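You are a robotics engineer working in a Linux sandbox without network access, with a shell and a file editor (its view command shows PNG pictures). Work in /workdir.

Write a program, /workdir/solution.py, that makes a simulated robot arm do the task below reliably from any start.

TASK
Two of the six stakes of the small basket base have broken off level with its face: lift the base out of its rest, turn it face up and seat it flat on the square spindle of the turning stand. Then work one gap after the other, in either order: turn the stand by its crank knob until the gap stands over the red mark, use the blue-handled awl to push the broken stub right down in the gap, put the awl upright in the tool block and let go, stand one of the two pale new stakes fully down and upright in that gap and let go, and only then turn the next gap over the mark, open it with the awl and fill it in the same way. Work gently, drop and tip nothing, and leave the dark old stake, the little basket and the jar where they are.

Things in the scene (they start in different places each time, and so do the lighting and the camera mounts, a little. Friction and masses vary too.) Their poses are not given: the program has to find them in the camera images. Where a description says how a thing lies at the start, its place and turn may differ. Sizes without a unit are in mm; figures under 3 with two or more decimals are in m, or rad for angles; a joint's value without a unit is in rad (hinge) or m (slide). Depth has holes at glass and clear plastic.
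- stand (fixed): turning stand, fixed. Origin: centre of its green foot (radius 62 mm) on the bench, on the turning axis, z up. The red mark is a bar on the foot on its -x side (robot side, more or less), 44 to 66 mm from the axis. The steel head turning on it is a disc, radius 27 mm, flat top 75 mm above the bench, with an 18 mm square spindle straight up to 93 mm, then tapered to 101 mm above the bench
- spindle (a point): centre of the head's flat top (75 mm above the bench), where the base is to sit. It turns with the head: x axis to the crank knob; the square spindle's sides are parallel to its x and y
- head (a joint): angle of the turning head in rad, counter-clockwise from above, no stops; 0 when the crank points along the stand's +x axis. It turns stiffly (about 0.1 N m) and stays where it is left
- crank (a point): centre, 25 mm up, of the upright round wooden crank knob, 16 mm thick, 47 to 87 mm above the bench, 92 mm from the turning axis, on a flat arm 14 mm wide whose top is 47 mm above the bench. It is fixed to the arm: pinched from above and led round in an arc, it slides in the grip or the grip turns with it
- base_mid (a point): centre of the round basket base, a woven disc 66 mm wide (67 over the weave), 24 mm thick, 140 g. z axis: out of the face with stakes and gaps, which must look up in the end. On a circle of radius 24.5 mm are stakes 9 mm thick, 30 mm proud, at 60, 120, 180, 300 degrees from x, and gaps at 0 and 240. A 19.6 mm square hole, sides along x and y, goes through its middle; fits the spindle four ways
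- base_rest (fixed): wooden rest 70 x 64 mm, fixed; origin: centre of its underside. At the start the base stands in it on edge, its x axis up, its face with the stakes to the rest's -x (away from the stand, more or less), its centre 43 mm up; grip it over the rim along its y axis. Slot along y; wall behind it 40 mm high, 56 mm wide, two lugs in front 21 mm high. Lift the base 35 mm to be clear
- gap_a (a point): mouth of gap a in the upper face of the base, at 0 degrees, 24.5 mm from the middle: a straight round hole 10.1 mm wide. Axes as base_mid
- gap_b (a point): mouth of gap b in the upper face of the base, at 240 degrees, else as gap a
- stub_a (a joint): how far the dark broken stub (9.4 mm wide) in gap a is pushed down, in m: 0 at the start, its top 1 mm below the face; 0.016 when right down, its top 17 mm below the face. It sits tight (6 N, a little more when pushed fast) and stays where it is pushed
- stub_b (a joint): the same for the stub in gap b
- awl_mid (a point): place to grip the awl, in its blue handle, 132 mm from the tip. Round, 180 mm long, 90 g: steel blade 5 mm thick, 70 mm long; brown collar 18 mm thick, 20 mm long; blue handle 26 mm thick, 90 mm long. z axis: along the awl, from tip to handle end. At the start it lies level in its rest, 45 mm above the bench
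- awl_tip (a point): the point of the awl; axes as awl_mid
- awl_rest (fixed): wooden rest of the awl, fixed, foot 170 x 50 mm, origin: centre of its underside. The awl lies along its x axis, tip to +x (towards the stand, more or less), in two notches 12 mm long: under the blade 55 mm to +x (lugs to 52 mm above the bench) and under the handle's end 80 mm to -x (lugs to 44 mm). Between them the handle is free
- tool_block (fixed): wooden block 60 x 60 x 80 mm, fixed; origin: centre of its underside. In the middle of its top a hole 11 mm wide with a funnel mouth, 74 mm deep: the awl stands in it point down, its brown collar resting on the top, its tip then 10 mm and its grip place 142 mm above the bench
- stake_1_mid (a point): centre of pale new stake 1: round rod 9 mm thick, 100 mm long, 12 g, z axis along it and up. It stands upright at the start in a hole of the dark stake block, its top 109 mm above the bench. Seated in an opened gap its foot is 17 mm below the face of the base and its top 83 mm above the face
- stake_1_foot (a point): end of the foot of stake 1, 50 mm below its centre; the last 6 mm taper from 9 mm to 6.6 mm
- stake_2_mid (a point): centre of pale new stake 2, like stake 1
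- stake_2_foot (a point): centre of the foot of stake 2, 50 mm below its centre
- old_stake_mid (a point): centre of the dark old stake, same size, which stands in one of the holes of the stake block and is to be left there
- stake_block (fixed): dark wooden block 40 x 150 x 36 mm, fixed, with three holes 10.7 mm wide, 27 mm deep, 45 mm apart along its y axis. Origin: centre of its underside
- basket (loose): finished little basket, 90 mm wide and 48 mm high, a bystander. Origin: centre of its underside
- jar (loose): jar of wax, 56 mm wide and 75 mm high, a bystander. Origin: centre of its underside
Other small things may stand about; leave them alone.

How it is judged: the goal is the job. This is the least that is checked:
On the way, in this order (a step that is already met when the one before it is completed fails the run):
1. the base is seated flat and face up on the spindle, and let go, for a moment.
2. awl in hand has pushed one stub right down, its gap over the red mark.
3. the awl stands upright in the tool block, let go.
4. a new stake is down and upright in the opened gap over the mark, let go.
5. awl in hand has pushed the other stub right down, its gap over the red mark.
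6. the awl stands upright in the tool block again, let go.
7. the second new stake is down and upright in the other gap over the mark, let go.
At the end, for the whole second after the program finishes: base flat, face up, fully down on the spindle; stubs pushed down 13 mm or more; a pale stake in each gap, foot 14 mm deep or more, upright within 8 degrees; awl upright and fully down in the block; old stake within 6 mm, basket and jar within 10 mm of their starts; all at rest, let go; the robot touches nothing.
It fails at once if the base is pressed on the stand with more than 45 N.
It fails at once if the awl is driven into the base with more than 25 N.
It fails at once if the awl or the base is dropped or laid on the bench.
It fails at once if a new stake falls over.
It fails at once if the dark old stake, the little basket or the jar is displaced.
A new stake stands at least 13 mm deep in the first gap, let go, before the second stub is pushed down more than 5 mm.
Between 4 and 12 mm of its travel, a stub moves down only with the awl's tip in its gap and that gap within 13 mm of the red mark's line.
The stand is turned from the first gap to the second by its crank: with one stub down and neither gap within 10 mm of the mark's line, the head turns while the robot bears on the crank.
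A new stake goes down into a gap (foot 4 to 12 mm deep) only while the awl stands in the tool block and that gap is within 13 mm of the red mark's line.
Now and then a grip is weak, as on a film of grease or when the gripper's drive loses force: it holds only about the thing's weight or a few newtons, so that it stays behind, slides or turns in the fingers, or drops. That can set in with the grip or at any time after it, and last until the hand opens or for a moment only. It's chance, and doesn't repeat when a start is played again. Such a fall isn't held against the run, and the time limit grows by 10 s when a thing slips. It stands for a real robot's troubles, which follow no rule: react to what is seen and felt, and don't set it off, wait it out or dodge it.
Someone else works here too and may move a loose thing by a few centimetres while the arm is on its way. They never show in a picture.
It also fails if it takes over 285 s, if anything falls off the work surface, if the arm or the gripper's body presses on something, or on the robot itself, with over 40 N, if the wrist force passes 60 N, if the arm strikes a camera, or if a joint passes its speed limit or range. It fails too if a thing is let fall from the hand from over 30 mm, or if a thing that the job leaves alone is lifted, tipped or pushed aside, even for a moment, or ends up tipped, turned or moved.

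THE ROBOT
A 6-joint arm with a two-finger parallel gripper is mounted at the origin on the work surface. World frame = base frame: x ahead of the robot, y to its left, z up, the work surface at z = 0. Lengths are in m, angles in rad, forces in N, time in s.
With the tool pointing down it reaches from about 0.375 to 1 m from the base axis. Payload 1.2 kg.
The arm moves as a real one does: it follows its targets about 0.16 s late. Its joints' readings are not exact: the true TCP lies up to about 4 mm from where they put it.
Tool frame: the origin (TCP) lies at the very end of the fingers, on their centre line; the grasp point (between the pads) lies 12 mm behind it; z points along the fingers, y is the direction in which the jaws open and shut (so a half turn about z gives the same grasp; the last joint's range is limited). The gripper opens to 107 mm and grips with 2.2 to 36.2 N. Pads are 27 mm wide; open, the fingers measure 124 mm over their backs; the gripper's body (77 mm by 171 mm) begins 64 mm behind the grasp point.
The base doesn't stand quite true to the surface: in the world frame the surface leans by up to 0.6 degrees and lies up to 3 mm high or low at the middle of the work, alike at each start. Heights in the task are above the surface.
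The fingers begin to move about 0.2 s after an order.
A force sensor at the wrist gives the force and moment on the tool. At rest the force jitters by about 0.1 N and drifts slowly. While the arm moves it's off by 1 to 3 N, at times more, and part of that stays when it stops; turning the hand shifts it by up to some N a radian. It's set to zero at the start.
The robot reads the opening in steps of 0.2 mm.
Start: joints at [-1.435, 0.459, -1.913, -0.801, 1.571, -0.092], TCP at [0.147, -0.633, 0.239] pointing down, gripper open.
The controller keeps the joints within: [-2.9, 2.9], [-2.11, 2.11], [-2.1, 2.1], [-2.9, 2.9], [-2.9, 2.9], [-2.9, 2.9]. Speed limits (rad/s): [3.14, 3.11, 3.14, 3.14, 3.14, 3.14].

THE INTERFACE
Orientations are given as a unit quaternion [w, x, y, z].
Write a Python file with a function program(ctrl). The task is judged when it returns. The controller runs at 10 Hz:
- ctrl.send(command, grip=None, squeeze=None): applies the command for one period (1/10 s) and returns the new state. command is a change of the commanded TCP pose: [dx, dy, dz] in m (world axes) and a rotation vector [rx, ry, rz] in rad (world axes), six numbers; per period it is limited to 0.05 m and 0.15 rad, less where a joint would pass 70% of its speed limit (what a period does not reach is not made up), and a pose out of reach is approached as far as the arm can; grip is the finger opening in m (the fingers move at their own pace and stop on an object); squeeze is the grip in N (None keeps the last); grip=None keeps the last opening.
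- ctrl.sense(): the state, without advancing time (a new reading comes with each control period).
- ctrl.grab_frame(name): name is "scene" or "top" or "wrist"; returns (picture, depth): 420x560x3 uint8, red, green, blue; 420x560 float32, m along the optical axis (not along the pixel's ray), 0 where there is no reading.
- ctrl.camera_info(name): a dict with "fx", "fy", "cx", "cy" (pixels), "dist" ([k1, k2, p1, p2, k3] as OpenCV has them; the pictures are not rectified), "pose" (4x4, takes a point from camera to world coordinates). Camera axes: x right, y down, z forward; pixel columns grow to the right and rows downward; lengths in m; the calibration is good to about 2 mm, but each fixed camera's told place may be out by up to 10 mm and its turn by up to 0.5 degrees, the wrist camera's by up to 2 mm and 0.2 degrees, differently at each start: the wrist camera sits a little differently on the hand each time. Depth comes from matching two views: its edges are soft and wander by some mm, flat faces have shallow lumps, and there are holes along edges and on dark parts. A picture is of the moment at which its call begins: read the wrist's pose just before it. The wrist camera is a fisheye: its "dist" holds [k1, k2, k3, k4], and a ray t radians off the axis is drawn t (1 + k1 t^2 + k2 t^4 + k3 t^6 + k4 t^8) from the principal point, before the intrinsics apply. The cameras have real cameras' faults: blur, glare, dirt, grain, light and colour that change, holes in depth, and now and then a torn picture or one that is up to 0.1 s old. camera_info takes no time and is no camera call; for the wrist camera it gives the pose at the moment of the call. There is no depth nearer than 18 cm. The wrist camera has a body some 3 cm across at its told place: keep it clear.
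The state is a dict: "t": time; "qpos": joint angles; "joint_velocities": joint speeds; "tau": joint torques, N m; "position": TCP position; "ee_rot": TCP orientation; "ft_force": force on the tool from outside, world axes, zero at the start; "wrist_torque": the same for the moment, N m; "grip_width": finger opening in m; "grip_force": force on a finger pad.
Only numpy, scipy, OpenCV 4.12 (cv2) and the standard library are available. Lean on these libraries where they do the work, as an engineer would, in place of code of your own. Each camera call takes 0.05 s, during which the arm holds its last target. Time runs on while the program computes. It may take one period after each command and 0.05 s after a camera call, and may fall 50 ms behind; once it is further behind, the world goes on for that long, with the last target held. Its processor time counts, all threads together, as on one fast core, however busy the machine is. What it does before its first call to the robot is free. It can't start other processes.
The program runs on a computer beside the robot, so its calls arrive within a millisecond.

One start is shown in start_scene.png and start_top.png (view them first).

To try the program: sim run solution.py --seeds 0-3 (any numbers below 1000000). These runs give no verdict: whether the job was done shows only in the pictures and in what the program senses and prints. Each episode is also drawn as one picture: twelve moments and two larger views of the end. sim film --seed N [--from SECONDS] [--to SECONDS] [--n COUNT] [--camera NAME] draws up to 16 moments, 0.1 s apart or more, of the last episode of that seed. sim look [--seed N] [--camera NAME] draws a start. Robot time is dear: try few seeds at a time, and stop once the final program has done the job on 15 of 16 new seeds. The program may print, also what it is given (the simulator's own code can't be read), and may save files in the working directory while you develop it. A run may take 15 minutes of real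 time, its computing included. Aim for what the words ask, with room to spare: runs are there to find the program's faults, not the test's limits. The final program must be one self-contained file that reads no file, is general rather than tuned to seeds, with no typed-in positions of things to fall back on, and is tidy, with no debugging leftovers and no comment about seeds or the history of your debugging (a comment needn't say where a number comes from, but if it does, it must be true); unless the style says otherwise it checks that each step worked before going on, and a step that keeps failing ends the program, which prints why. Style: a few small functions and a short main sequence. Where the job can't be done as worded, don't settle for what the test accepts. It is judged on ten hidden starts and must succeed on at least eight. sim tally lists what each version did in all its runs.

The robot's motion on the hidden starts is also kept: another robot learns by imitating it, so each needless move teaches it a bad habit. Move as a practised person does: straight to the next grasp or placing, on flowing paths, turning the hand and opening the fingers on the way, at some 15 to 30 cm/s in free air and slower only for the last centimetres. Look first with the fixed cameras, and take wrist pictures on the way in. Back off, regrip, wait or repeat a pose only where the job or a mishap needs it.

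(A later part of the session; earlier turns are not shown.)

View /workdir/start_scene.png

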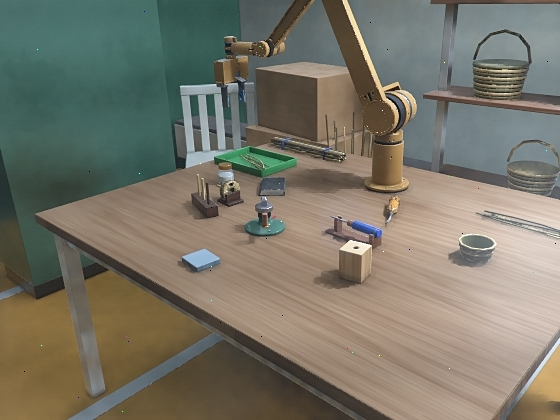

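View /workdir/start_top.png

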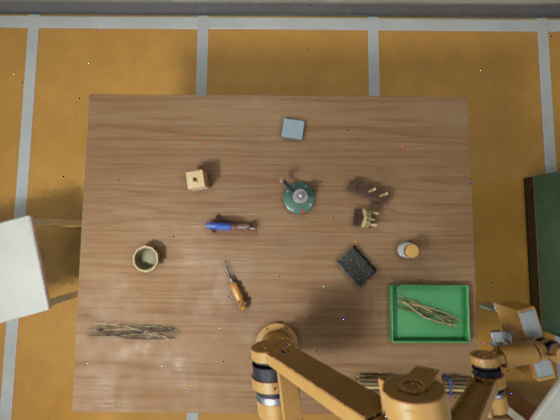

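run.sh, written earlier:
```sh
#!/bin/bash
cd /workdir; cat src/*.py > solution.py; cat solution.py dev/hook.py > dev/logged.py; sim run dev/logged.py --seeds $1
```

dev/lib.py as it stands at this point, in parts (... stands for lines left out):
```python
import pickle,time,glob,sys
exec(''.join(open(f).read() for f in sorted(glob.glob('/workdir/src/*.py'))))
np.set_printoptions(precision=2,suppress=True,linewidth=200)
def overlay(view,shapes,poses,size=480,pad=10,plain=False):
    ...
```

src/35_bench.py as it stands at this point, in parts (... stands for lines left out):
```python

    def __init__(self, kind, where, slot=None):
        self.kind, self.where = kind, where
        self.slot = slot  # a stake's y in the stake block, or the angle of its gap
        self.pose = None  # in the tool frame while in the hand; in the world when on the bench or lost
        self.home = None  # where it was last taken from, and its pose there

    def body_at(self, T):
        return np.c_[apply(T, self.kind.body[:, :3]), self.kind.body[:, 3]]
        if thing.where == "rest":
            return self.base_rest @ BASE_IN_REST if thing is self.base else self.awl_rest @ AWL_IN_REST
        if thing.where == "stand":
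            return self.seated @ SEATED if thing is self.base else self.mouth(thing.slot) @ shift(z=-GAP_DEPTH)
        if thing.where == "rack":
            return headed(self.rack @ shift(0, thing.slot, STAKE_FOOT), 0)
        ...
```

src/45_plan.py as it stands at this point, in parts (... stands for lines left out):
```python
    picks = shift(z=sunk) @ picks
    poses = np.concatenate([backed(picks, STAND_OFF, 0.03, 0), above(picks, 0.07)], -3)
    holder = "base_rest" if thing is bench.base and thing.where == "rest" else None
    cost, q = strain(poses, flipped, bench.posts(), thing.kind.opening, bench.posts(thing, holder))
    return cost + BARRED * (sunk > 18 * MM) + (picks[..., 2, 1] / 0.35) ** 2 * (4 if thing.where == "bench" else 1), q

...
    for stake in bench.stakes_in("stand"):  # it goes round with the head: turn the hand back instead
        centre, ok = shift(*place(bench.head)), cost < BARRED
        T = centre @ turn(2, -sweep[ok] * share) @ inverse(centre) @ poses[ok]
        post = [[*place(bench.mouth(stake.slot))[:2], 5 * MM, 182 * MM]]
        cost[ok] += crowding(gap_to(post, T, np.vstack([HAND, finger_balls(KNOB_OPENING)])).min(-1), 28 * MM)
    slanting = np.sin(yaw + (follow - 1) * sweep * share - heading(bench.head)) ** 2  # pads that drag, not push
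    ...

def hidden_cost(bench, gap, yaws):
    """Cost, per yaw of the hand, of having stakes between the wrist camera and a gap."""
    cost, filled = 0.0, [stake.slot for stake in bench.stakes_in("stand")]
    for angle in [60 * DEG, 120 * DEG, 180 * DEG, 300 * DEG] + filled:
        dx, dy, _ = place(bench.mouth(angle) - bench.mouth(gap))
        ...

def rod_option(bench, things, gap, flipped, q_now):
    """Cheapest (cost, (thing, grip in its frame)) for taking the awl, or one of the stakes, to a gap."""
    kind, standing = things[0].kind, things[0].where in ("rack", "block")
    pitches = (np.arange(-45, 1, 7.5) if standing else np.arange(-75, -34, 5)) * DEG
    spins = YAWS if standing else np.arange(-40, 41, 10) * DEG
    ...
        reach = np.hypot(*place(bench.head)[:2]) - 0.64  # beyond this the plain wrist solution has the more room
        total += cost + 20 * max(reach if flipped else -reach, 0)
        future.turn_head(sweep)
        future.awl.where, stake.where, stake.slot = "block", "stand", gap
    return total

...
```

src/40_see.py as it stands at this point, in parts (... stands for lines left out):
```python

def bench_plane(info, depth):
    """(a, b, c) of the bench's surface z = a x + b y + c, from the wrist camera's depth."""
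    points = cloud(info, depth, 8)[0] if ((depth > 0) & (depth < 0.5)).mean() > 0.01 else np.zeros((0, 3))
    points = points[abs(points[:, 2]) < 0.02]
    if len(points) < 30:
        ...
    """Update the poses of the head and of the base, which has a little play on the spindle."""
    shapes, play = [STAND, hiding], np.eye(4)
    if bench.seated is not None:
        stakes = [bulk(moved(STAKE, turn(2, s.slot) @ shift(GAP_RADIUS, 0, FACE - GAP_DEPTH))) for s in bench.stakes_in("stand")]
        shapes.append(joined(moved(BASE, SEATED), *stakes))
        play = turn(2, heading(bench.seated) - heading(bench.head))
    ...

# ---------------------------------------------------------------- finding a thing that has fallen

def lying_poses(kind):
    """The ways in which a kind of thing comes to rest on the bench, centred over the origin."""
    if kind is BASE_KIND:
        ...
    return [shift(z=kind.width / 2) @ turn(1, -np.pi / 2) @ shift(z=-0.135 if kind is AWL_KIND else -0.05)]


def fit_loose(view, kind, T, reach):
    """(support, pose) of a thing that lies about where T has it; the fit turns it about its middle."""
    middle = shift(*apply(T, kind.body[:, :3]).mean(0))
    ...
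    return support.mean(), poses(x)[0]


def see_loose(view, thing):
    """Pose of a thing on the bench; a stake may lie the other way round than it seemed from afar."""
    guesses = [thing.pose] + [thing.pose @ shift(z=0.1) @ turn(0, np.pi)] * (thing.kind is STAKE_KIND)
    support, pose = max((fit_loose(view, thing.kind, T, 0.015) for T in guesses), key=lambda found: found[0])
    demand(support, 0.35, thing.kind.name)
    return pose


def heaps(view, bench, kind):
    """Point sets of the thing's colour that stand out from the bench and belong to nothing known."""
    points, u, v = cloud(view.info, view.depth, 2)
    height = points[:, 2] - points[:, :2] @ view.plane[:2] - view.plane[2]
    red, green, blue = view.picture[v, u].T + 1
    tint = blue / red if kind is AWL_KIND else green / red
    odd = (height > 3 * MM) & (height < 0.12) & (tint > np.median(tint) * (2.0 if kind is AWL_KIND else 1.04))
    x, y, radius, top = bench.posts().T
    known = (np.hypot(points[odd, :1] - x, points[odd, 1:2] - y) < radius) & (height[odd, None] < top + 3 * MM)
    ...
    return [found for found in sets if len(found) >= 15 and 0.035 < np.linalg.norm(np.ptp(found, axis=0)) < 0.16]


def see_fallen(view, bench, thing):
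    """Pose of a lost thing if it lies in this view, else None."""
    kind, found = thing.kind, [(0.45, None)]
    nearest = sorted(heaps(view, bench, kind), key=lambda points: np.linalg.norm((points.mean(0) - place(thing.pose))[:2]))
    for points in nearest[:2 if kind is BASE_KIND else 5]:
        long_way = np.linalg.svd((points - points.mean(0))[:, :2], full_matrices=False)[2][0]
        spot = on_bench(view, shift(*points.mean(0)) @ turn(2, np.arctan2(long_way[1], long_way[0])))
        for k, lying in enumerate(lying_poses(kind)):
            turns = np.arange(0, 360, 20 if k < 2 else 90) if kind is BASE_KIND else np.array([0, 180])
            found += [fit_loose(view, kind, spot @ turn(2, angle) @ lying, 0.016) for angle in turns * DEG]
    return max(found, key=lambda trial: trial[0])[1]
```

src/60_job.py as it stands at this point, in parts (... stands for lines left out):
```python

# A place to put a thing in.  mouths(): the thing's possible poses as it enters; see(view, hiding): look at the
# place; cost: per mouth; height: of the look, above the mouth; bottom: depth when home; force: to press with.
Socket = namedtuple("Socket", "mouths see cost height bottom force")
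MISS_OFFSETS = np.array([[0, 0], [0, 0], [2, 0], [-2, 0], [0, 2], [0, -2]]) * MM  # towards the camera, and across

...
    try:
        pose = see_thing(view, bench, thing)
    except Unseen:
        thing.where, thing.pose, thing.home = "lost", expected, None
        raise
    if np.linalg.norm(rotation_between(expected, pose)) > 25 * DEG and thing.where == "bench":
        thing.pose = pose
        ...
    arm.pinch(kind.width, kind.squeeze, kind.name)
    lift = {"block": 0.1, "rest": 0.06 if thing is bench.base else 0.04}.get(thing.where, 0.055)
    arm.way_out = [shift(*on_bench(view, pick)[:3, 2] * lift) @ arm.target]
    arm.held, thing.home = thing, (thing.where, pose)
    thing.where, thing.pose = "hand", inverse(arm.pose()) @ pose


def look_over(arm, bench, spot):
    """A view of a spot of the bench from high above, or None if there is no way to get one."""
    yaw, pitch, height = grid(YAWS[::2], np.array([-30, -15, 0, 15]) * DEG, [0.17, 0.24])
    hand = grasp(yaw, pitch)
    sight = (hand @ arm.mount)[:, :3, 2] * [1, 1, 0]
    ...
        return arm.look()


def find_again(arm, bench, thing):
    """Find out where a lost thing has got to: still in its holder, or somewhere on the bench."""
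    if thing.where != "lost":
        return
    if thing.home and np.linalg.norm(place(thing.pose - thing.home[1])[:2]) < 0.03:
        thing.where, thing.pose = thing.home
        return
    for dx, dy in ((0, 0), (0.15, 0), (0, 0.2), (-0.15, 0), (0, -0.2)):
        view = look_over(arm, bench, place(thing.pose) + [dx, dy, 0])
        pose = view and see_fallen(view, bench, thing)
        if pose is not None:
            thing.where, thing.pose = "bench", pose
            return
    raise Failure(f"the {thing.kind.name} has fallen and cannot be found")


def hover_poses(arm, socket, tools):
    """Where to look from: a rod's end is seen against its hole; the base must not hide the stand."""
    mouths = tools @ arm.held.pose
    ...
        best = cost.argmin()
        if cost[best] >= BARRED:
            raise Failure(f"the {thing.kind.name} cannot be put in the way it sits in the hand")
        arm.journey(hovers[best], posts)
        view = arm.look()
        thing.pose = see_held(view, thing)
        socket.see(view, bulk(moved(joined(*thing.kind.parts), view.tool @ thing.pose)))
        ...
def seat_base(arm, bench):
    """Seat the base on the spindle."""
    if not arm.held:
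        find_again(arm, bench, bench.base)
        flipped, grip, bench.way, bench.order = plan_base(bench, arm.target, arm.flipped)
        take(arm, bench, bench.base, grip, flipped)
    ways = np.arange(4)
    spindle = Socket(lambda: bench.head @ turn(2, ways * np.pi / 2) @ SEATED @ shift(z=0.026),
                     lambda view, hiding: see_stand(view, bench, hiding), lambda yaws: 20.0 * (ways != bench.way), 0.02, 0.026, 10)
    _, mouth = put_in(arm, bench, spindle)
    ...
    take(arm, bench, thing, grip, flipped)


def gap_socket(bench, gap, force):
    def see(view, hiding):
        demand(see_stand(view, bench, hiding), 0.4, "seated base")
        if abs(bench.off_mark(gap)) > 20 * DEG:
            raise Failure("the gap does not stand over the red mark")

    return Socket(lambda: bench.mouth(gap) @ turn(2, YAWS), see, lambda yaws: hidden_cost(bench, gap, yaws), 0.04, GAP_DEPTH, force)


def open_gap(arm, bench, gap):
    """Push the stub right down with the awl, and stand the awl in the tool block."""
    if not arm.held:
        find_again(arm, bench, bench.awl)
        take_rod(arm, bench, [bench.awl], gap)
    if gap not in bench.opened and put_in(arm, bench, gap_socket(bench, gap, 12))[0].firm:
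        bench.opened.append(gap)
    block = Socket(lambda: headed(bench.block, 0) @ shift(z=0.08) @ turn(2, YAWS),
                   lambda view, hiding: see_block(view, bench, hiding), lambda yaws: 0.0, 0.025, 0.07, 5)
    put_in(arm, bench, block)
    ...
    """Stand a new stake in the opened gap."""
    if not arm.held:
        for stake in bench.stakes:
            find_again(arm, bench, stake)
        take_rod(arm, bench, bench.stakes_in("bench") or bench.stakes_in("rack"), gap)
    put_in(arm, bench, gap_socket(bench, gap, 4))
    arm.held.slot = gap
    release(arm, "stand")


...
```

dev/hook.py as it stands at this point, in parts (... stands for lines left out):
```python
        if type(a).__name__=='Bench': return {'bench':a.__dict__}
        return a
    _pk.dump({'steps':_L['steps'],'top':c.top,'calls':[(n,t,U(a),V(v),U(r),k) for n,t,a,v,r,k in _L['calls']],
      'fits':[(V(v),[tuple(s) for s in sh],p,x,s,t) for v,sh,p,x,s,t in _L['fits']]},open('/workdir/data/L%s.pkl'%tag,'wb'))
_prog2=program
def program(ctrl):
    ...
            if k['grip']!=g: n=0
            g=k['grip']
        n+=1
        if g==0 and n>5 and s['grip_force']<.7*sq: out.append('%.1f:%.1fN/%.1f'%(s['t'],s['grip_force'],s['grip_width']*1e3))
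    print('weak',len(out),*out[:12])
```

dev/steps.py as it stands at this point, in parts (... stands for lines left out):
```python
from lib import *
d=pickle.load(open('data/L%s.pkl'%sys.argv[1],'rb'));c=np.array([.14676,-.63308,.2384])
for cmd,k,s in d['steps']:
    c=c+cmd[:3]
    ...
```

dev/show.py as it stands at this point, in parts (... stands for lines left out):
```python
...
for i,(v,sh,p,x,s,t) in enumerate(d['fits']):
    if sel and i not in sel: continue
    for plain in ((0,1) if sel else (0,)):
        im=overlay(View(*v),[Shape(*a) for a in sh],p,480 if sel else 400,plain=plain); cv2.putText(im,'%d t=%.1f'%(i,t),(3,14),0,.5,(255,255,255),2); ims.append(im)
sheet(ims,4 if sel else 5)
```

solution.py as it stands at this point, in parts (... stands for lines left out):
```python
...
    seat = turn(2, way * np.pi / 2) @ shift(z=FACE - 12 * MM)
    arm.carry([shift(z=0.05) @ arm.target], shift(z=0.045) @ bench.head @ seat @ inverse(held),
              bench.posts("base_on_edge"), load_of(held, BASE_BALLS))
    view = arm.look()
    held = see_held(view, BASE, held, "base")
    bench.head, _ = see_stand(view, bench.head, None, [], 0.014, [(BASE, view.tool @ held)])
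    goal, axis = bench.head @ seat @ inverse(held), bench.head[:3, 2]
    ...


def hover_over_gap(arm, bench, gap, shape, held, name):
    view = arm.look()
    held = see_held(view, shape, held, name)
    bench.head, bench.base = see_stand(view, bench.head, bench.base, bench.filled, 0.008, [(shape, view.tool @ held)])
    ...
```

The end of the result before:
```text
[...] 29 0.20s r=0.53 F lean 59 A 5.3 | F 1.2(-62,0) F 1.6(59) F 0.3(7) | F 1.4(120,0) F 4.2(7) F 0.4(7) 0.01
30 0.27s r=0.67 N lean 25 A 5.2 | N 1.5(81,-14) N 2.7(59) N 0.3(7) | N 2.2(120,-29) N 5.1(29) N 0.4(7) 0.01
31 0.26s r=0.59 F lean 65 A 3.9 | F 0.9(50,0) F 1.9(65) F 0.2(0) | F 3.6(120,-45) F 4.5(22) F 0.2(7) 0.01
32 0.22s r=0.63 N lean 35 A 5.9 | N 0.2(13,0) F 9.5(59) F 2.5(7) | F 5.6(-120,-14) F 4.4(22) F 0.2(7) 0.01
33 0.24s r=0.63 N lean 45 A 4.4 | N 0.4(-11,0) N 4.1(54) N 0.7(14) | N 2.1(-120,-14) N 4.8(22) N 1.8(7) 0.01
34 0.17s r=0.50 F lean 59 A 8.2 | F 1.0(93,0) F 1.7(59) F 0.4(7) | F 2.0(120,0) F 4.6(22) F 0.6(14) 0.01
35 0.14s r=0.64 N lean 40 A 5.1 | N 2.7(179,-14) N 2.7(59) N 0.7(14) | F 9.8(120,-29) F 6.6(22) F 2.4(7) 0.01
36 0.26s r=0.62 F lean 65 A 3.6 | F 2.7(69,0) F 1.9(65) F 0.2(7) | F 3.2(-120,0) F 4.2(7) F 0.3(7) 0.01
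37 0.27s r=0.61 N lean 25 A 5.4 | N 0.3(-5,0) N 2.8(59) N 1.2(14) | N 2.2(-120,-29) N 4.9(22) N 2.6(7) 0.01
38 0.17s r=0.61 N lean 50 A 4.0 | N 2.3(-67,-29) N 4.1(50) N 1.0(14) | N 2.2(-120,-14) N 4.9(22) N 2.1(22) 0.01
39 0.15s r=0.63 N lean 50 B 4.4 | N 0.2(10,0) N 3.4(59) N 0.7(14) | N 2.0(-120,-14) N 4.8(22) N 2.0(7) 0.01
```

```bash
cd /workdir; cat > dev/ed.py <<'E'
def sub(f,*pairs):
    f='/workdir/src/'+f; s=open(f).read()
    for a,b in zip(pairs[::2],pairs[1::2]):
        assert a in s,(f,a); s=s.replace(a,b)
    open(f,'w').write(s)
def cut(f,start,end,new):
    f='/workdir/src/'+f; s=open(f).read(); a=s.index(start); b=s.index(end,a) if end else len(s)
    open(f,'w').write(s[:a]+new+s[b:])
E
cd dev; python3 - <<'E'
from ed import *
sub('35_bench.py','26, 0.126','26, 0.129','''        self.home = None  # where it was last taken from, and its pose there
''','''        self.home = self.goal = None  # (where, pose) that it was last taken from, and was bound for
        self.missed = False  # looked for at home in vain
''')
sub('45_plan.py','cost, q = strain(poses, flipped, bench.posts(), thing.kind.opening','cost, q = strain(poses, flipped, bench.posts(thing), thing.kind.opening',
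'things[0].where in ("rack", "block")','bench.pose_of(things[0])[2, 2] > 0.7')
sub('40_see.py','< 0.5)))','< 0.6)))','(depth < 0.5)','(depth < 0.6)','(height < 0.12)','(height < 0.28)')
cut('40_see.py','def lying_poses','def fit_loose','''def guesses(view, kind, points):
    """Poses in which a thing might make a heap of points."""
    middle = points.mean(0)
    if kind is BASE_KIND:
        x, y, _ = np.linalg.svd((points - middle) * [1, 1, 0], full_matrices=False)[2][0]
        spot = on_bench(view, shift(*middle) @ turn(2, np.arctan2(y, x)))
        face_up, face_down = shift(z=12 * MM), shift(z=0.033) @ turn(1, 224 * DEG) @ turn(2, -30 * DEG)
        on_edge = shift(0.004, 0, 33 * MM) @ turn(1, -np.pi / 2) @ turn(2, np.arange(12) * 30 * DEG)
        return [spot @ turn(2, angle * DEG) @ T for T in (face_up, face_down) for angle in range(0, 360, 20)] + \\
               [spot @ turn(2, angle * DEG) @ T for T in on_edge for angle in range(0, 360, 90)]
    axis = np.linalg.svd(points - middle, full_matrices=False)[2][0]
    middle -= 0.35 * kind.width * unit(place(view.info["pose"]) - middle)
    middle[2] = max(middle[2], place(on_bench(view, shift(*middle)))[2] + kind.width / 2)
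    return [shift(*middle) @ turn(2, np.arctan2(-y, -x)) @ turn(1, -np.arccos(z)) @ shift(z=-0.135 if kind is AWL_KIND else -0.05)
            for x, y, z in (axis, -axis)]


''')
cut('40_see.py','def see_loose','def heaps','''def see_loose(view, thing):
    """Pose of a thing on the bench; a stake may lie the other way round than it seemed from afar."""
    ways = [thing.pose] + [thing.pose @ shift(z=0.1) @ turn(0, np.pi)] * (thing.kind is STAKE_KIND)
    support, pose = max((fit_loose(view, thing.kind, T, 0.015) for T in ways), key=lambda found: found[0])
    demand(support, 0.35, thing.kind.name)
    return pose


''')
cut('40_see.py','def see_fallen',None,'''def see_fallen(view, bench, thing):
    """(where, pose) of a lost thing if this view shows it, else None."""
    kind, found = thing.kind, [(0.45, None)]
    for where, T in filter(None, (thing.home, thing.goal)):
        support, pose = fit_loose(view, kind, T, 0.008)
        if np.linalg.norm(place(pose - T)) < 8 * MM and pose[:3, 2] @ T[:3, 2] > np.cos(5 * DEG):
            found.append((support + 0.05, (where, pose)))
    nearest = sorted(heaps(view, bench, kind), key=lambda points: np.linalg.norm((points.mean(0) - place(thing.pose))[:2]))
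    for points in nearest[:2 if kind is BASE_KIND else 5]:
        for T in guesses(view, kind, points):
            support, pose = fit_loose(view, kind, T, 0.016)
            found.append((support, ("bench", pose)))
    return max(found, key=lambda trial: trial[0])[1]

''')
sub('60_job.py','''        thing.where, thing.pose, thing.home = "lost", expected, None
''','''        thing.where, thing.pose, thing.missed = "lost", expected, True
''','''    view = arm.look()
    try:''','''    view, thing.home, thing.goal = arm.look(), (thing.where, expected), None
    try:''','arm.held, thing.home = thing, (thing.where, pose)','arm.held, thing.home, thing.missed = thing, (thing.where, pose), False',
'def look_over(arm, bench, spot):','def look_over(arm, bench, spot, height):','[0.17, 0.24])','[height, height + 0.07])',
'"mouths see cost','"name mouths see cost','Socket(lambda: bench.head','Socket("stand", lambda: bench.head','Socket(lambda: headed','Socket("block", lambda: headed',
'Socket(lambda: bench.mouth','Socket(name, lambda: bench.mouth','gap_socket(bench, gap, force)','gap_socket(bench, gap, name, force)','gap, 12)','gap, "bench", 12)','gap, 4)','gap, "stand", 4)',
'''        arm.journey(hovers[best], posts)
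''','''        thing.goal = socket.name, socket.mouths()[best] @ shift(z=-socket.bottom)
        arm.journey(hovers[best], posts)
''','''        find_again(arm, bench, bench.base)
''','''        find_again(arm, bench, bench.base)
        if bench.base.where == "stand":
            bench.seated = headed(bench.head, heading(bench.base.pose))
            return
''','''        find_again(arm, bench, bench.awl)
''','''        find_again(arm, bench, bench.awl)
        if gap in bench.opened and bench.awl.where == "block":
            return
''','''            find_again(arm, bench, stake)
''','''            find_again(arm, bench, stake)
            if stake.where == "stand" and stake.slot not in GAP_ANGLES:
                stake.slot = gap
                return
''')
cut('60_job.py','def find_again','def hover_poses','''def find_again(arm, bench, thing):
    """Find out where a lost thing has got to: back in its holder, in its socket, or somewhere on the bench."""
    if thing.where != "lost":
        return
    found = None
    if thing.missed or np.linalg.norm(place(thing.pose - thing.home[1])[:2]) > 0.025:
        for dx, dy in ((0, 0), (0.15, 0), (0, 0.2), (-0.15, 0), (0, -0.2)):
            view = look_over(arm, bench, place(thing.pose) + [dx, dy, 0], 0.27 if thing is bench.awl else 0.17)
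            found = view and see_fallen(view, bench, thing)
            if found:
                break
    thing.where, thing.pose = found or thing.home


''')
sub('35_bench.py','''        self.slot = slot  # a stake's y in the stake block, or the angle of its gap
''','''        self.slot, self.gap = slot, None  # a stake's y in the stake block, and the angle of its gap
''','self.mouth(thing.slot)','self.mouth(thing.gap)')
sub('40_see.py','turn(2, s.slot)','turn(2, s.gap)')
sub('45_plan.py','bench.mouth(stake.slot)','bench.mouth(stake.gap)','[stake.slot for stake','[stake.gap for stake','stake.where, stake.slot','stake.where, stake.gap')
sub('60_job.py','''            if stake.where == "stand" and stake.slot not in GAP_ANGLES:
                stake.slot = gap
''','''            if stake.where == "stand" and stake.gap == gap:
''','''    put_in(arm, bench, gap_socket(bench, gap, "stand", 4))
    arm.held.slot = gap
''','''    arm.held.gap = gap
    put_in(arm, bench, gap_socket(bench, gap, "stand", 4))
''')
E
cat > hook.py <<'E'

# ---- dev logging
import pickle as _pk, traceback as _tb, os as _os, json as _js
np.set_printoptions(precision=2,suppress=True,linewidth=200)
_L={'steps':[],'calls':[],'fits':[],'txt':[]}; _now=[0]; _print=print
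def print(*a): _L['txt'].append('%.1f '%_now[0]+' '.join(map(str,a))); _print('%.1f'%_now[0],*a)
def _note(*a): _L['txt'].append('%.1f '%_now[0]+' '.join(map(str,a)))
_sum=[]
def _wrap(name):
    f=globals()[name]
    def g(*a):
        _L['calls'].append([name,_now[0],copy.deepcopy(a[1:]),a[0]]); n=len(_L['fits'])
        try: return f(*a)
        finally:
            F=_L['fits'][n:]
            if F:
                if len(F)>1:
                    best=max(F[1:],key=lambda x:x[4].mean()); _L['fits'][n:]=[F[0],best]; _sum.append('[%s x%d]'%(name[4:],len(F)))
                for x in _L['fits'][n:]: _note(' ',name,x[3]*1e3,x[4])
    globals()[name]=g
for _n in [n for n in globals() if n.startswith('see_') and n!='see_thing']: _wrap(_n)
_fit=fit
def fit(view,shapes,poses_of,*a,**k):
    x,s=_fit(view,shapes,poses_of,*a,**k); _L['fits'].append((view,shapes,poses_of(x),x.copy(),s,_now[0])); return x,s
_press=Arm.press
def _p(self,mouth,axis,bottom,*a):
    n=len(_L['steps']); r=_press(self,mouth,axis,bottom,*a); F=np.array([s['ft_force'] for _,_,s in _L['steps'][n:]]); F=F-F[0]
    t='%s:%.1f/%s%s(%.0f,%.0fN)'%(self.held.kind.name[-5:].strip() if self.held else '-',r.depth*1e3,'-' if r.touch is None else '%.1f'%(r.touch*1e3),'' if r.firm else ' SOFT',abs(F[:,:2]).max(),F[:,2].max())
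    _sum.append(t); _note('press',t); return r
Arm.press=_p
_INJ=_js.load(open('/workdir/dev/inject.json')) if _os.path.exists('/workdir/dev/inject.json') else {}
class _C:
    def __init__(s,c):
        s.c=c; s.sense=c.sense; s.camera_info=c.camera_info; s.top=[]; s.n=0; s.g=1; s.k=0; s.sq=0; s.weak=[]
        s.tag='%06d'%(int(abs(c.camera_info('top')['pose'][0,3])*1e8)%10**6); s.inj=_INJ.get(s.tag,[])
    def grab_frame(s,n):
        r=s.c.grab_frame(n)
        if n=='top': s.top.append((s.c.camera_info(n),)+tuple(r))
        return r
    def send(s,cmd,**k):
        if k.get('squeeze'): s.sq=k['squeeze']
        if k.get('grip') is not None:
            if k['grip']==0 and s.g!=0: s.n+=1; s.k=0
            s.g=k['grip']
        s.k+=1; kk=dict(k)
        for n,a,b,mode,val in s.inj:   # n-th closing, from tick a to b
            if n==s.n and s.g==0:
                if a<=s.k<b: kk[mode]=val
                if s.k==b: kk.update(grip=0.,squeeze=s.sq)
        r=s.c.send(cmd,**kk); _now[0]=r['t']; _L['steps'].append((np.array(cmd),k,r))
        if s.g==0 and s.k>5 and r['grip_force']<.7*s.sq: s.weak.append('%.1f:%.1fN/%.1f'%(r['t'],r['grip_force'],r['grip_width']*1e3))
        return r
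_prog=program
def program(ctrl):
    c=_C(ctrl)
    try: _prog(c)
    except Exception: print(_tb.format_exc())
    _print(*_sum); _print('LOG',c.tag,'weak',len(c.weak),*c.weak[:8])
    views={}
    def V(v):
        if id(v) not in views: views[id(v)]=v._replace(picture=v.picture.astype(np.uint8),depth=v.depth.astype(np.float16),edginess=None)
        return views[id(v)]
    class P(_pk.Pickler):
        def persistent_id(s,o): return ('cls',o.__name__) if isinstance(o,type) and o in (View,Shape,Kind,Thing,Bench) else None
        def reducer_override(s,o): return (type(o),tuple(o)) if isinstance(o,(View,Shape,Kind)) else (object.__new__,(type(o),),o.__dict__) if isinstance(o,(Thing,Bench)) else NotImplemented
    P(open('/workdir/data/L%s.pkl'%c.tag,'wb')).dump({'steps':_L['steps'],'top':c.top,'txt':_L['txt'],'calls':[(n,t,a,V(v)) for n,t,a,v in _L['calls']],
      'fits':[(V(v),sh,p,x,s,t) for v,sh,p,x,s,t in _L['fits']]})
E
cat >> lib.py <<'E'
class _U(pickle.Unpickler):
    def persistent_load(s,p): return globals()[p[1]]
def load(tag): return _U(open('/workdir/data/L%s.pkl'%tag,'rb')).load()
def live(v):
    p=v.picture.astype(np.float32); return v._replace(picture=p,depth=v.depth.astype(np.float32),edginess=edginess(p))
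def rekind(a):
    for o in a:
        for t in ([o] if isinstance(o,Thing) else [o.base,o.awl,*o.stakes] if isinstance(o,Bench) else []):
            t.kind={k.name:k for k in (BASE_KIND,AWL_KIND,STAKE_KIND)}[t.kind.name]
    return a
E
sed -i "s/d=pickle.load(open('data\/L%s.pkl'%sys.argv\[1\],'rb'))/d=load(sys.argv[1])/; s/View(\*v),\[Shape(\*a) for a in sh\]/v,sh/" show.py steps.py
echo "from lib import *
print('\n'.join(load(sys.argv[1])['txt']))" > txt.py
cd ..; mkdir -p data/old; mv data/L*.pkl data/old; python3 -c "
import ast;ast.parse(open('solution.py').read())"; dev/run.sh 4-7
```

```text
seed 4: ran (79.66 s, 0.51 s of it while the program computed)
  peaks (forces smoothed over 0.04 s; joint_speed as a share of its limit): {'wrist_N': 21.84, 'joint_speed': 0.47}
  printed:
    78.4 Both gaps are filled.
    base:25.7/25.7(12,20N) awl:17.4/0.4(1,14N) awl:68.7/68.7(2,12N) stake:17.4/17.3(4,11N) awl:16.7/-0.4(2,15N) awl:68.2/68.2(3,9N) stake:17.2/17.0(2,11N)
    LOG 671483 weak 2 56.0:3.5N/25.9 56.1:3.3N/25.9
seed 5: ran (80.21 s, 0.91 s of it while the program computed)
  peaks (forces smoothed over 0.04 s; joint_speed as a share of its limit): {'wrist_N': 15.88, 'joint_speed': 0.52}
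  printed:
    78.9 Both gaps are filled.
    base:25.3/25.3(7,15N) [held x10] awl:16.9/-0.4(1,14N) awl:68.3/68.3(2,8N) stake:0.3/0.2(1,8N) stake:16.7/16.6(1,7N) [held x10] awl:17.9/0.8(5,14N) [held x10] awl:64.8/64.8(3,10N) stake:17.1/17.0(2,9N)
    LOG 682869 weak 0
seed 6: ran (93.8 s, 0.8 s of it while the program computed)
  peaks (forces smoothed over 0.04 s; joint_speed as a share of its limit): {'wrist_N': 13.7, 'joint_speed': 0.49}
  printed:
    92.5 Both gaps are filled.
    base:33.2/25.9 SOFT(2,8N) [held x10] awl:17.5/-0.6(2,13N) awl:68.4/68.3(2,11N) stake:0.7/0.5(1,7N) [held x10] stake:2.4/2.1(1,8N) stake:-0.2/-0.4(1,5N) stake:0.7/0.3(1,7N) stake:-0.7/-0.9(1,7N) [held x10] stake:19.8/19.7(1,8N) awl:18.9/1.8(3,13N) awl:70.3/70.3(2,9N) stake:17.3/17.2(1,9N)
    LOG 224507 weak 2 22.1:3.2N/26.1 22.2:2.3N/26.3
seed 7: ran (16.62 s, 0.62 s of it while the program computed)
  peaks (forces smoothed over 0.04 s; joint_speed as a share of its limit): {'wrist_N': 13.81, 'joint_speed': 0.41}
  printed:
    10.7 seat_base: the wrist camera does not show the stand where it should be
    11.4 seat_base: the wrist camera does not show the stand where it should be
    15.3 Stopped: the base cannot be put in the way it sits in the hand
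    base:0.8/0.6(3,16N)
    LOG 056923 weak 0
seed 4 drawn, picture: /workdir/pics/film_51_4.png
seed 5 drawn, picture: /workdir/pics/film_51_5.png
seed 6 drawn, picture: /workdir/pics/film_51_6.png
seed 7 drawn, picture: /workdir/pics/film_51_7.png
4 run
```

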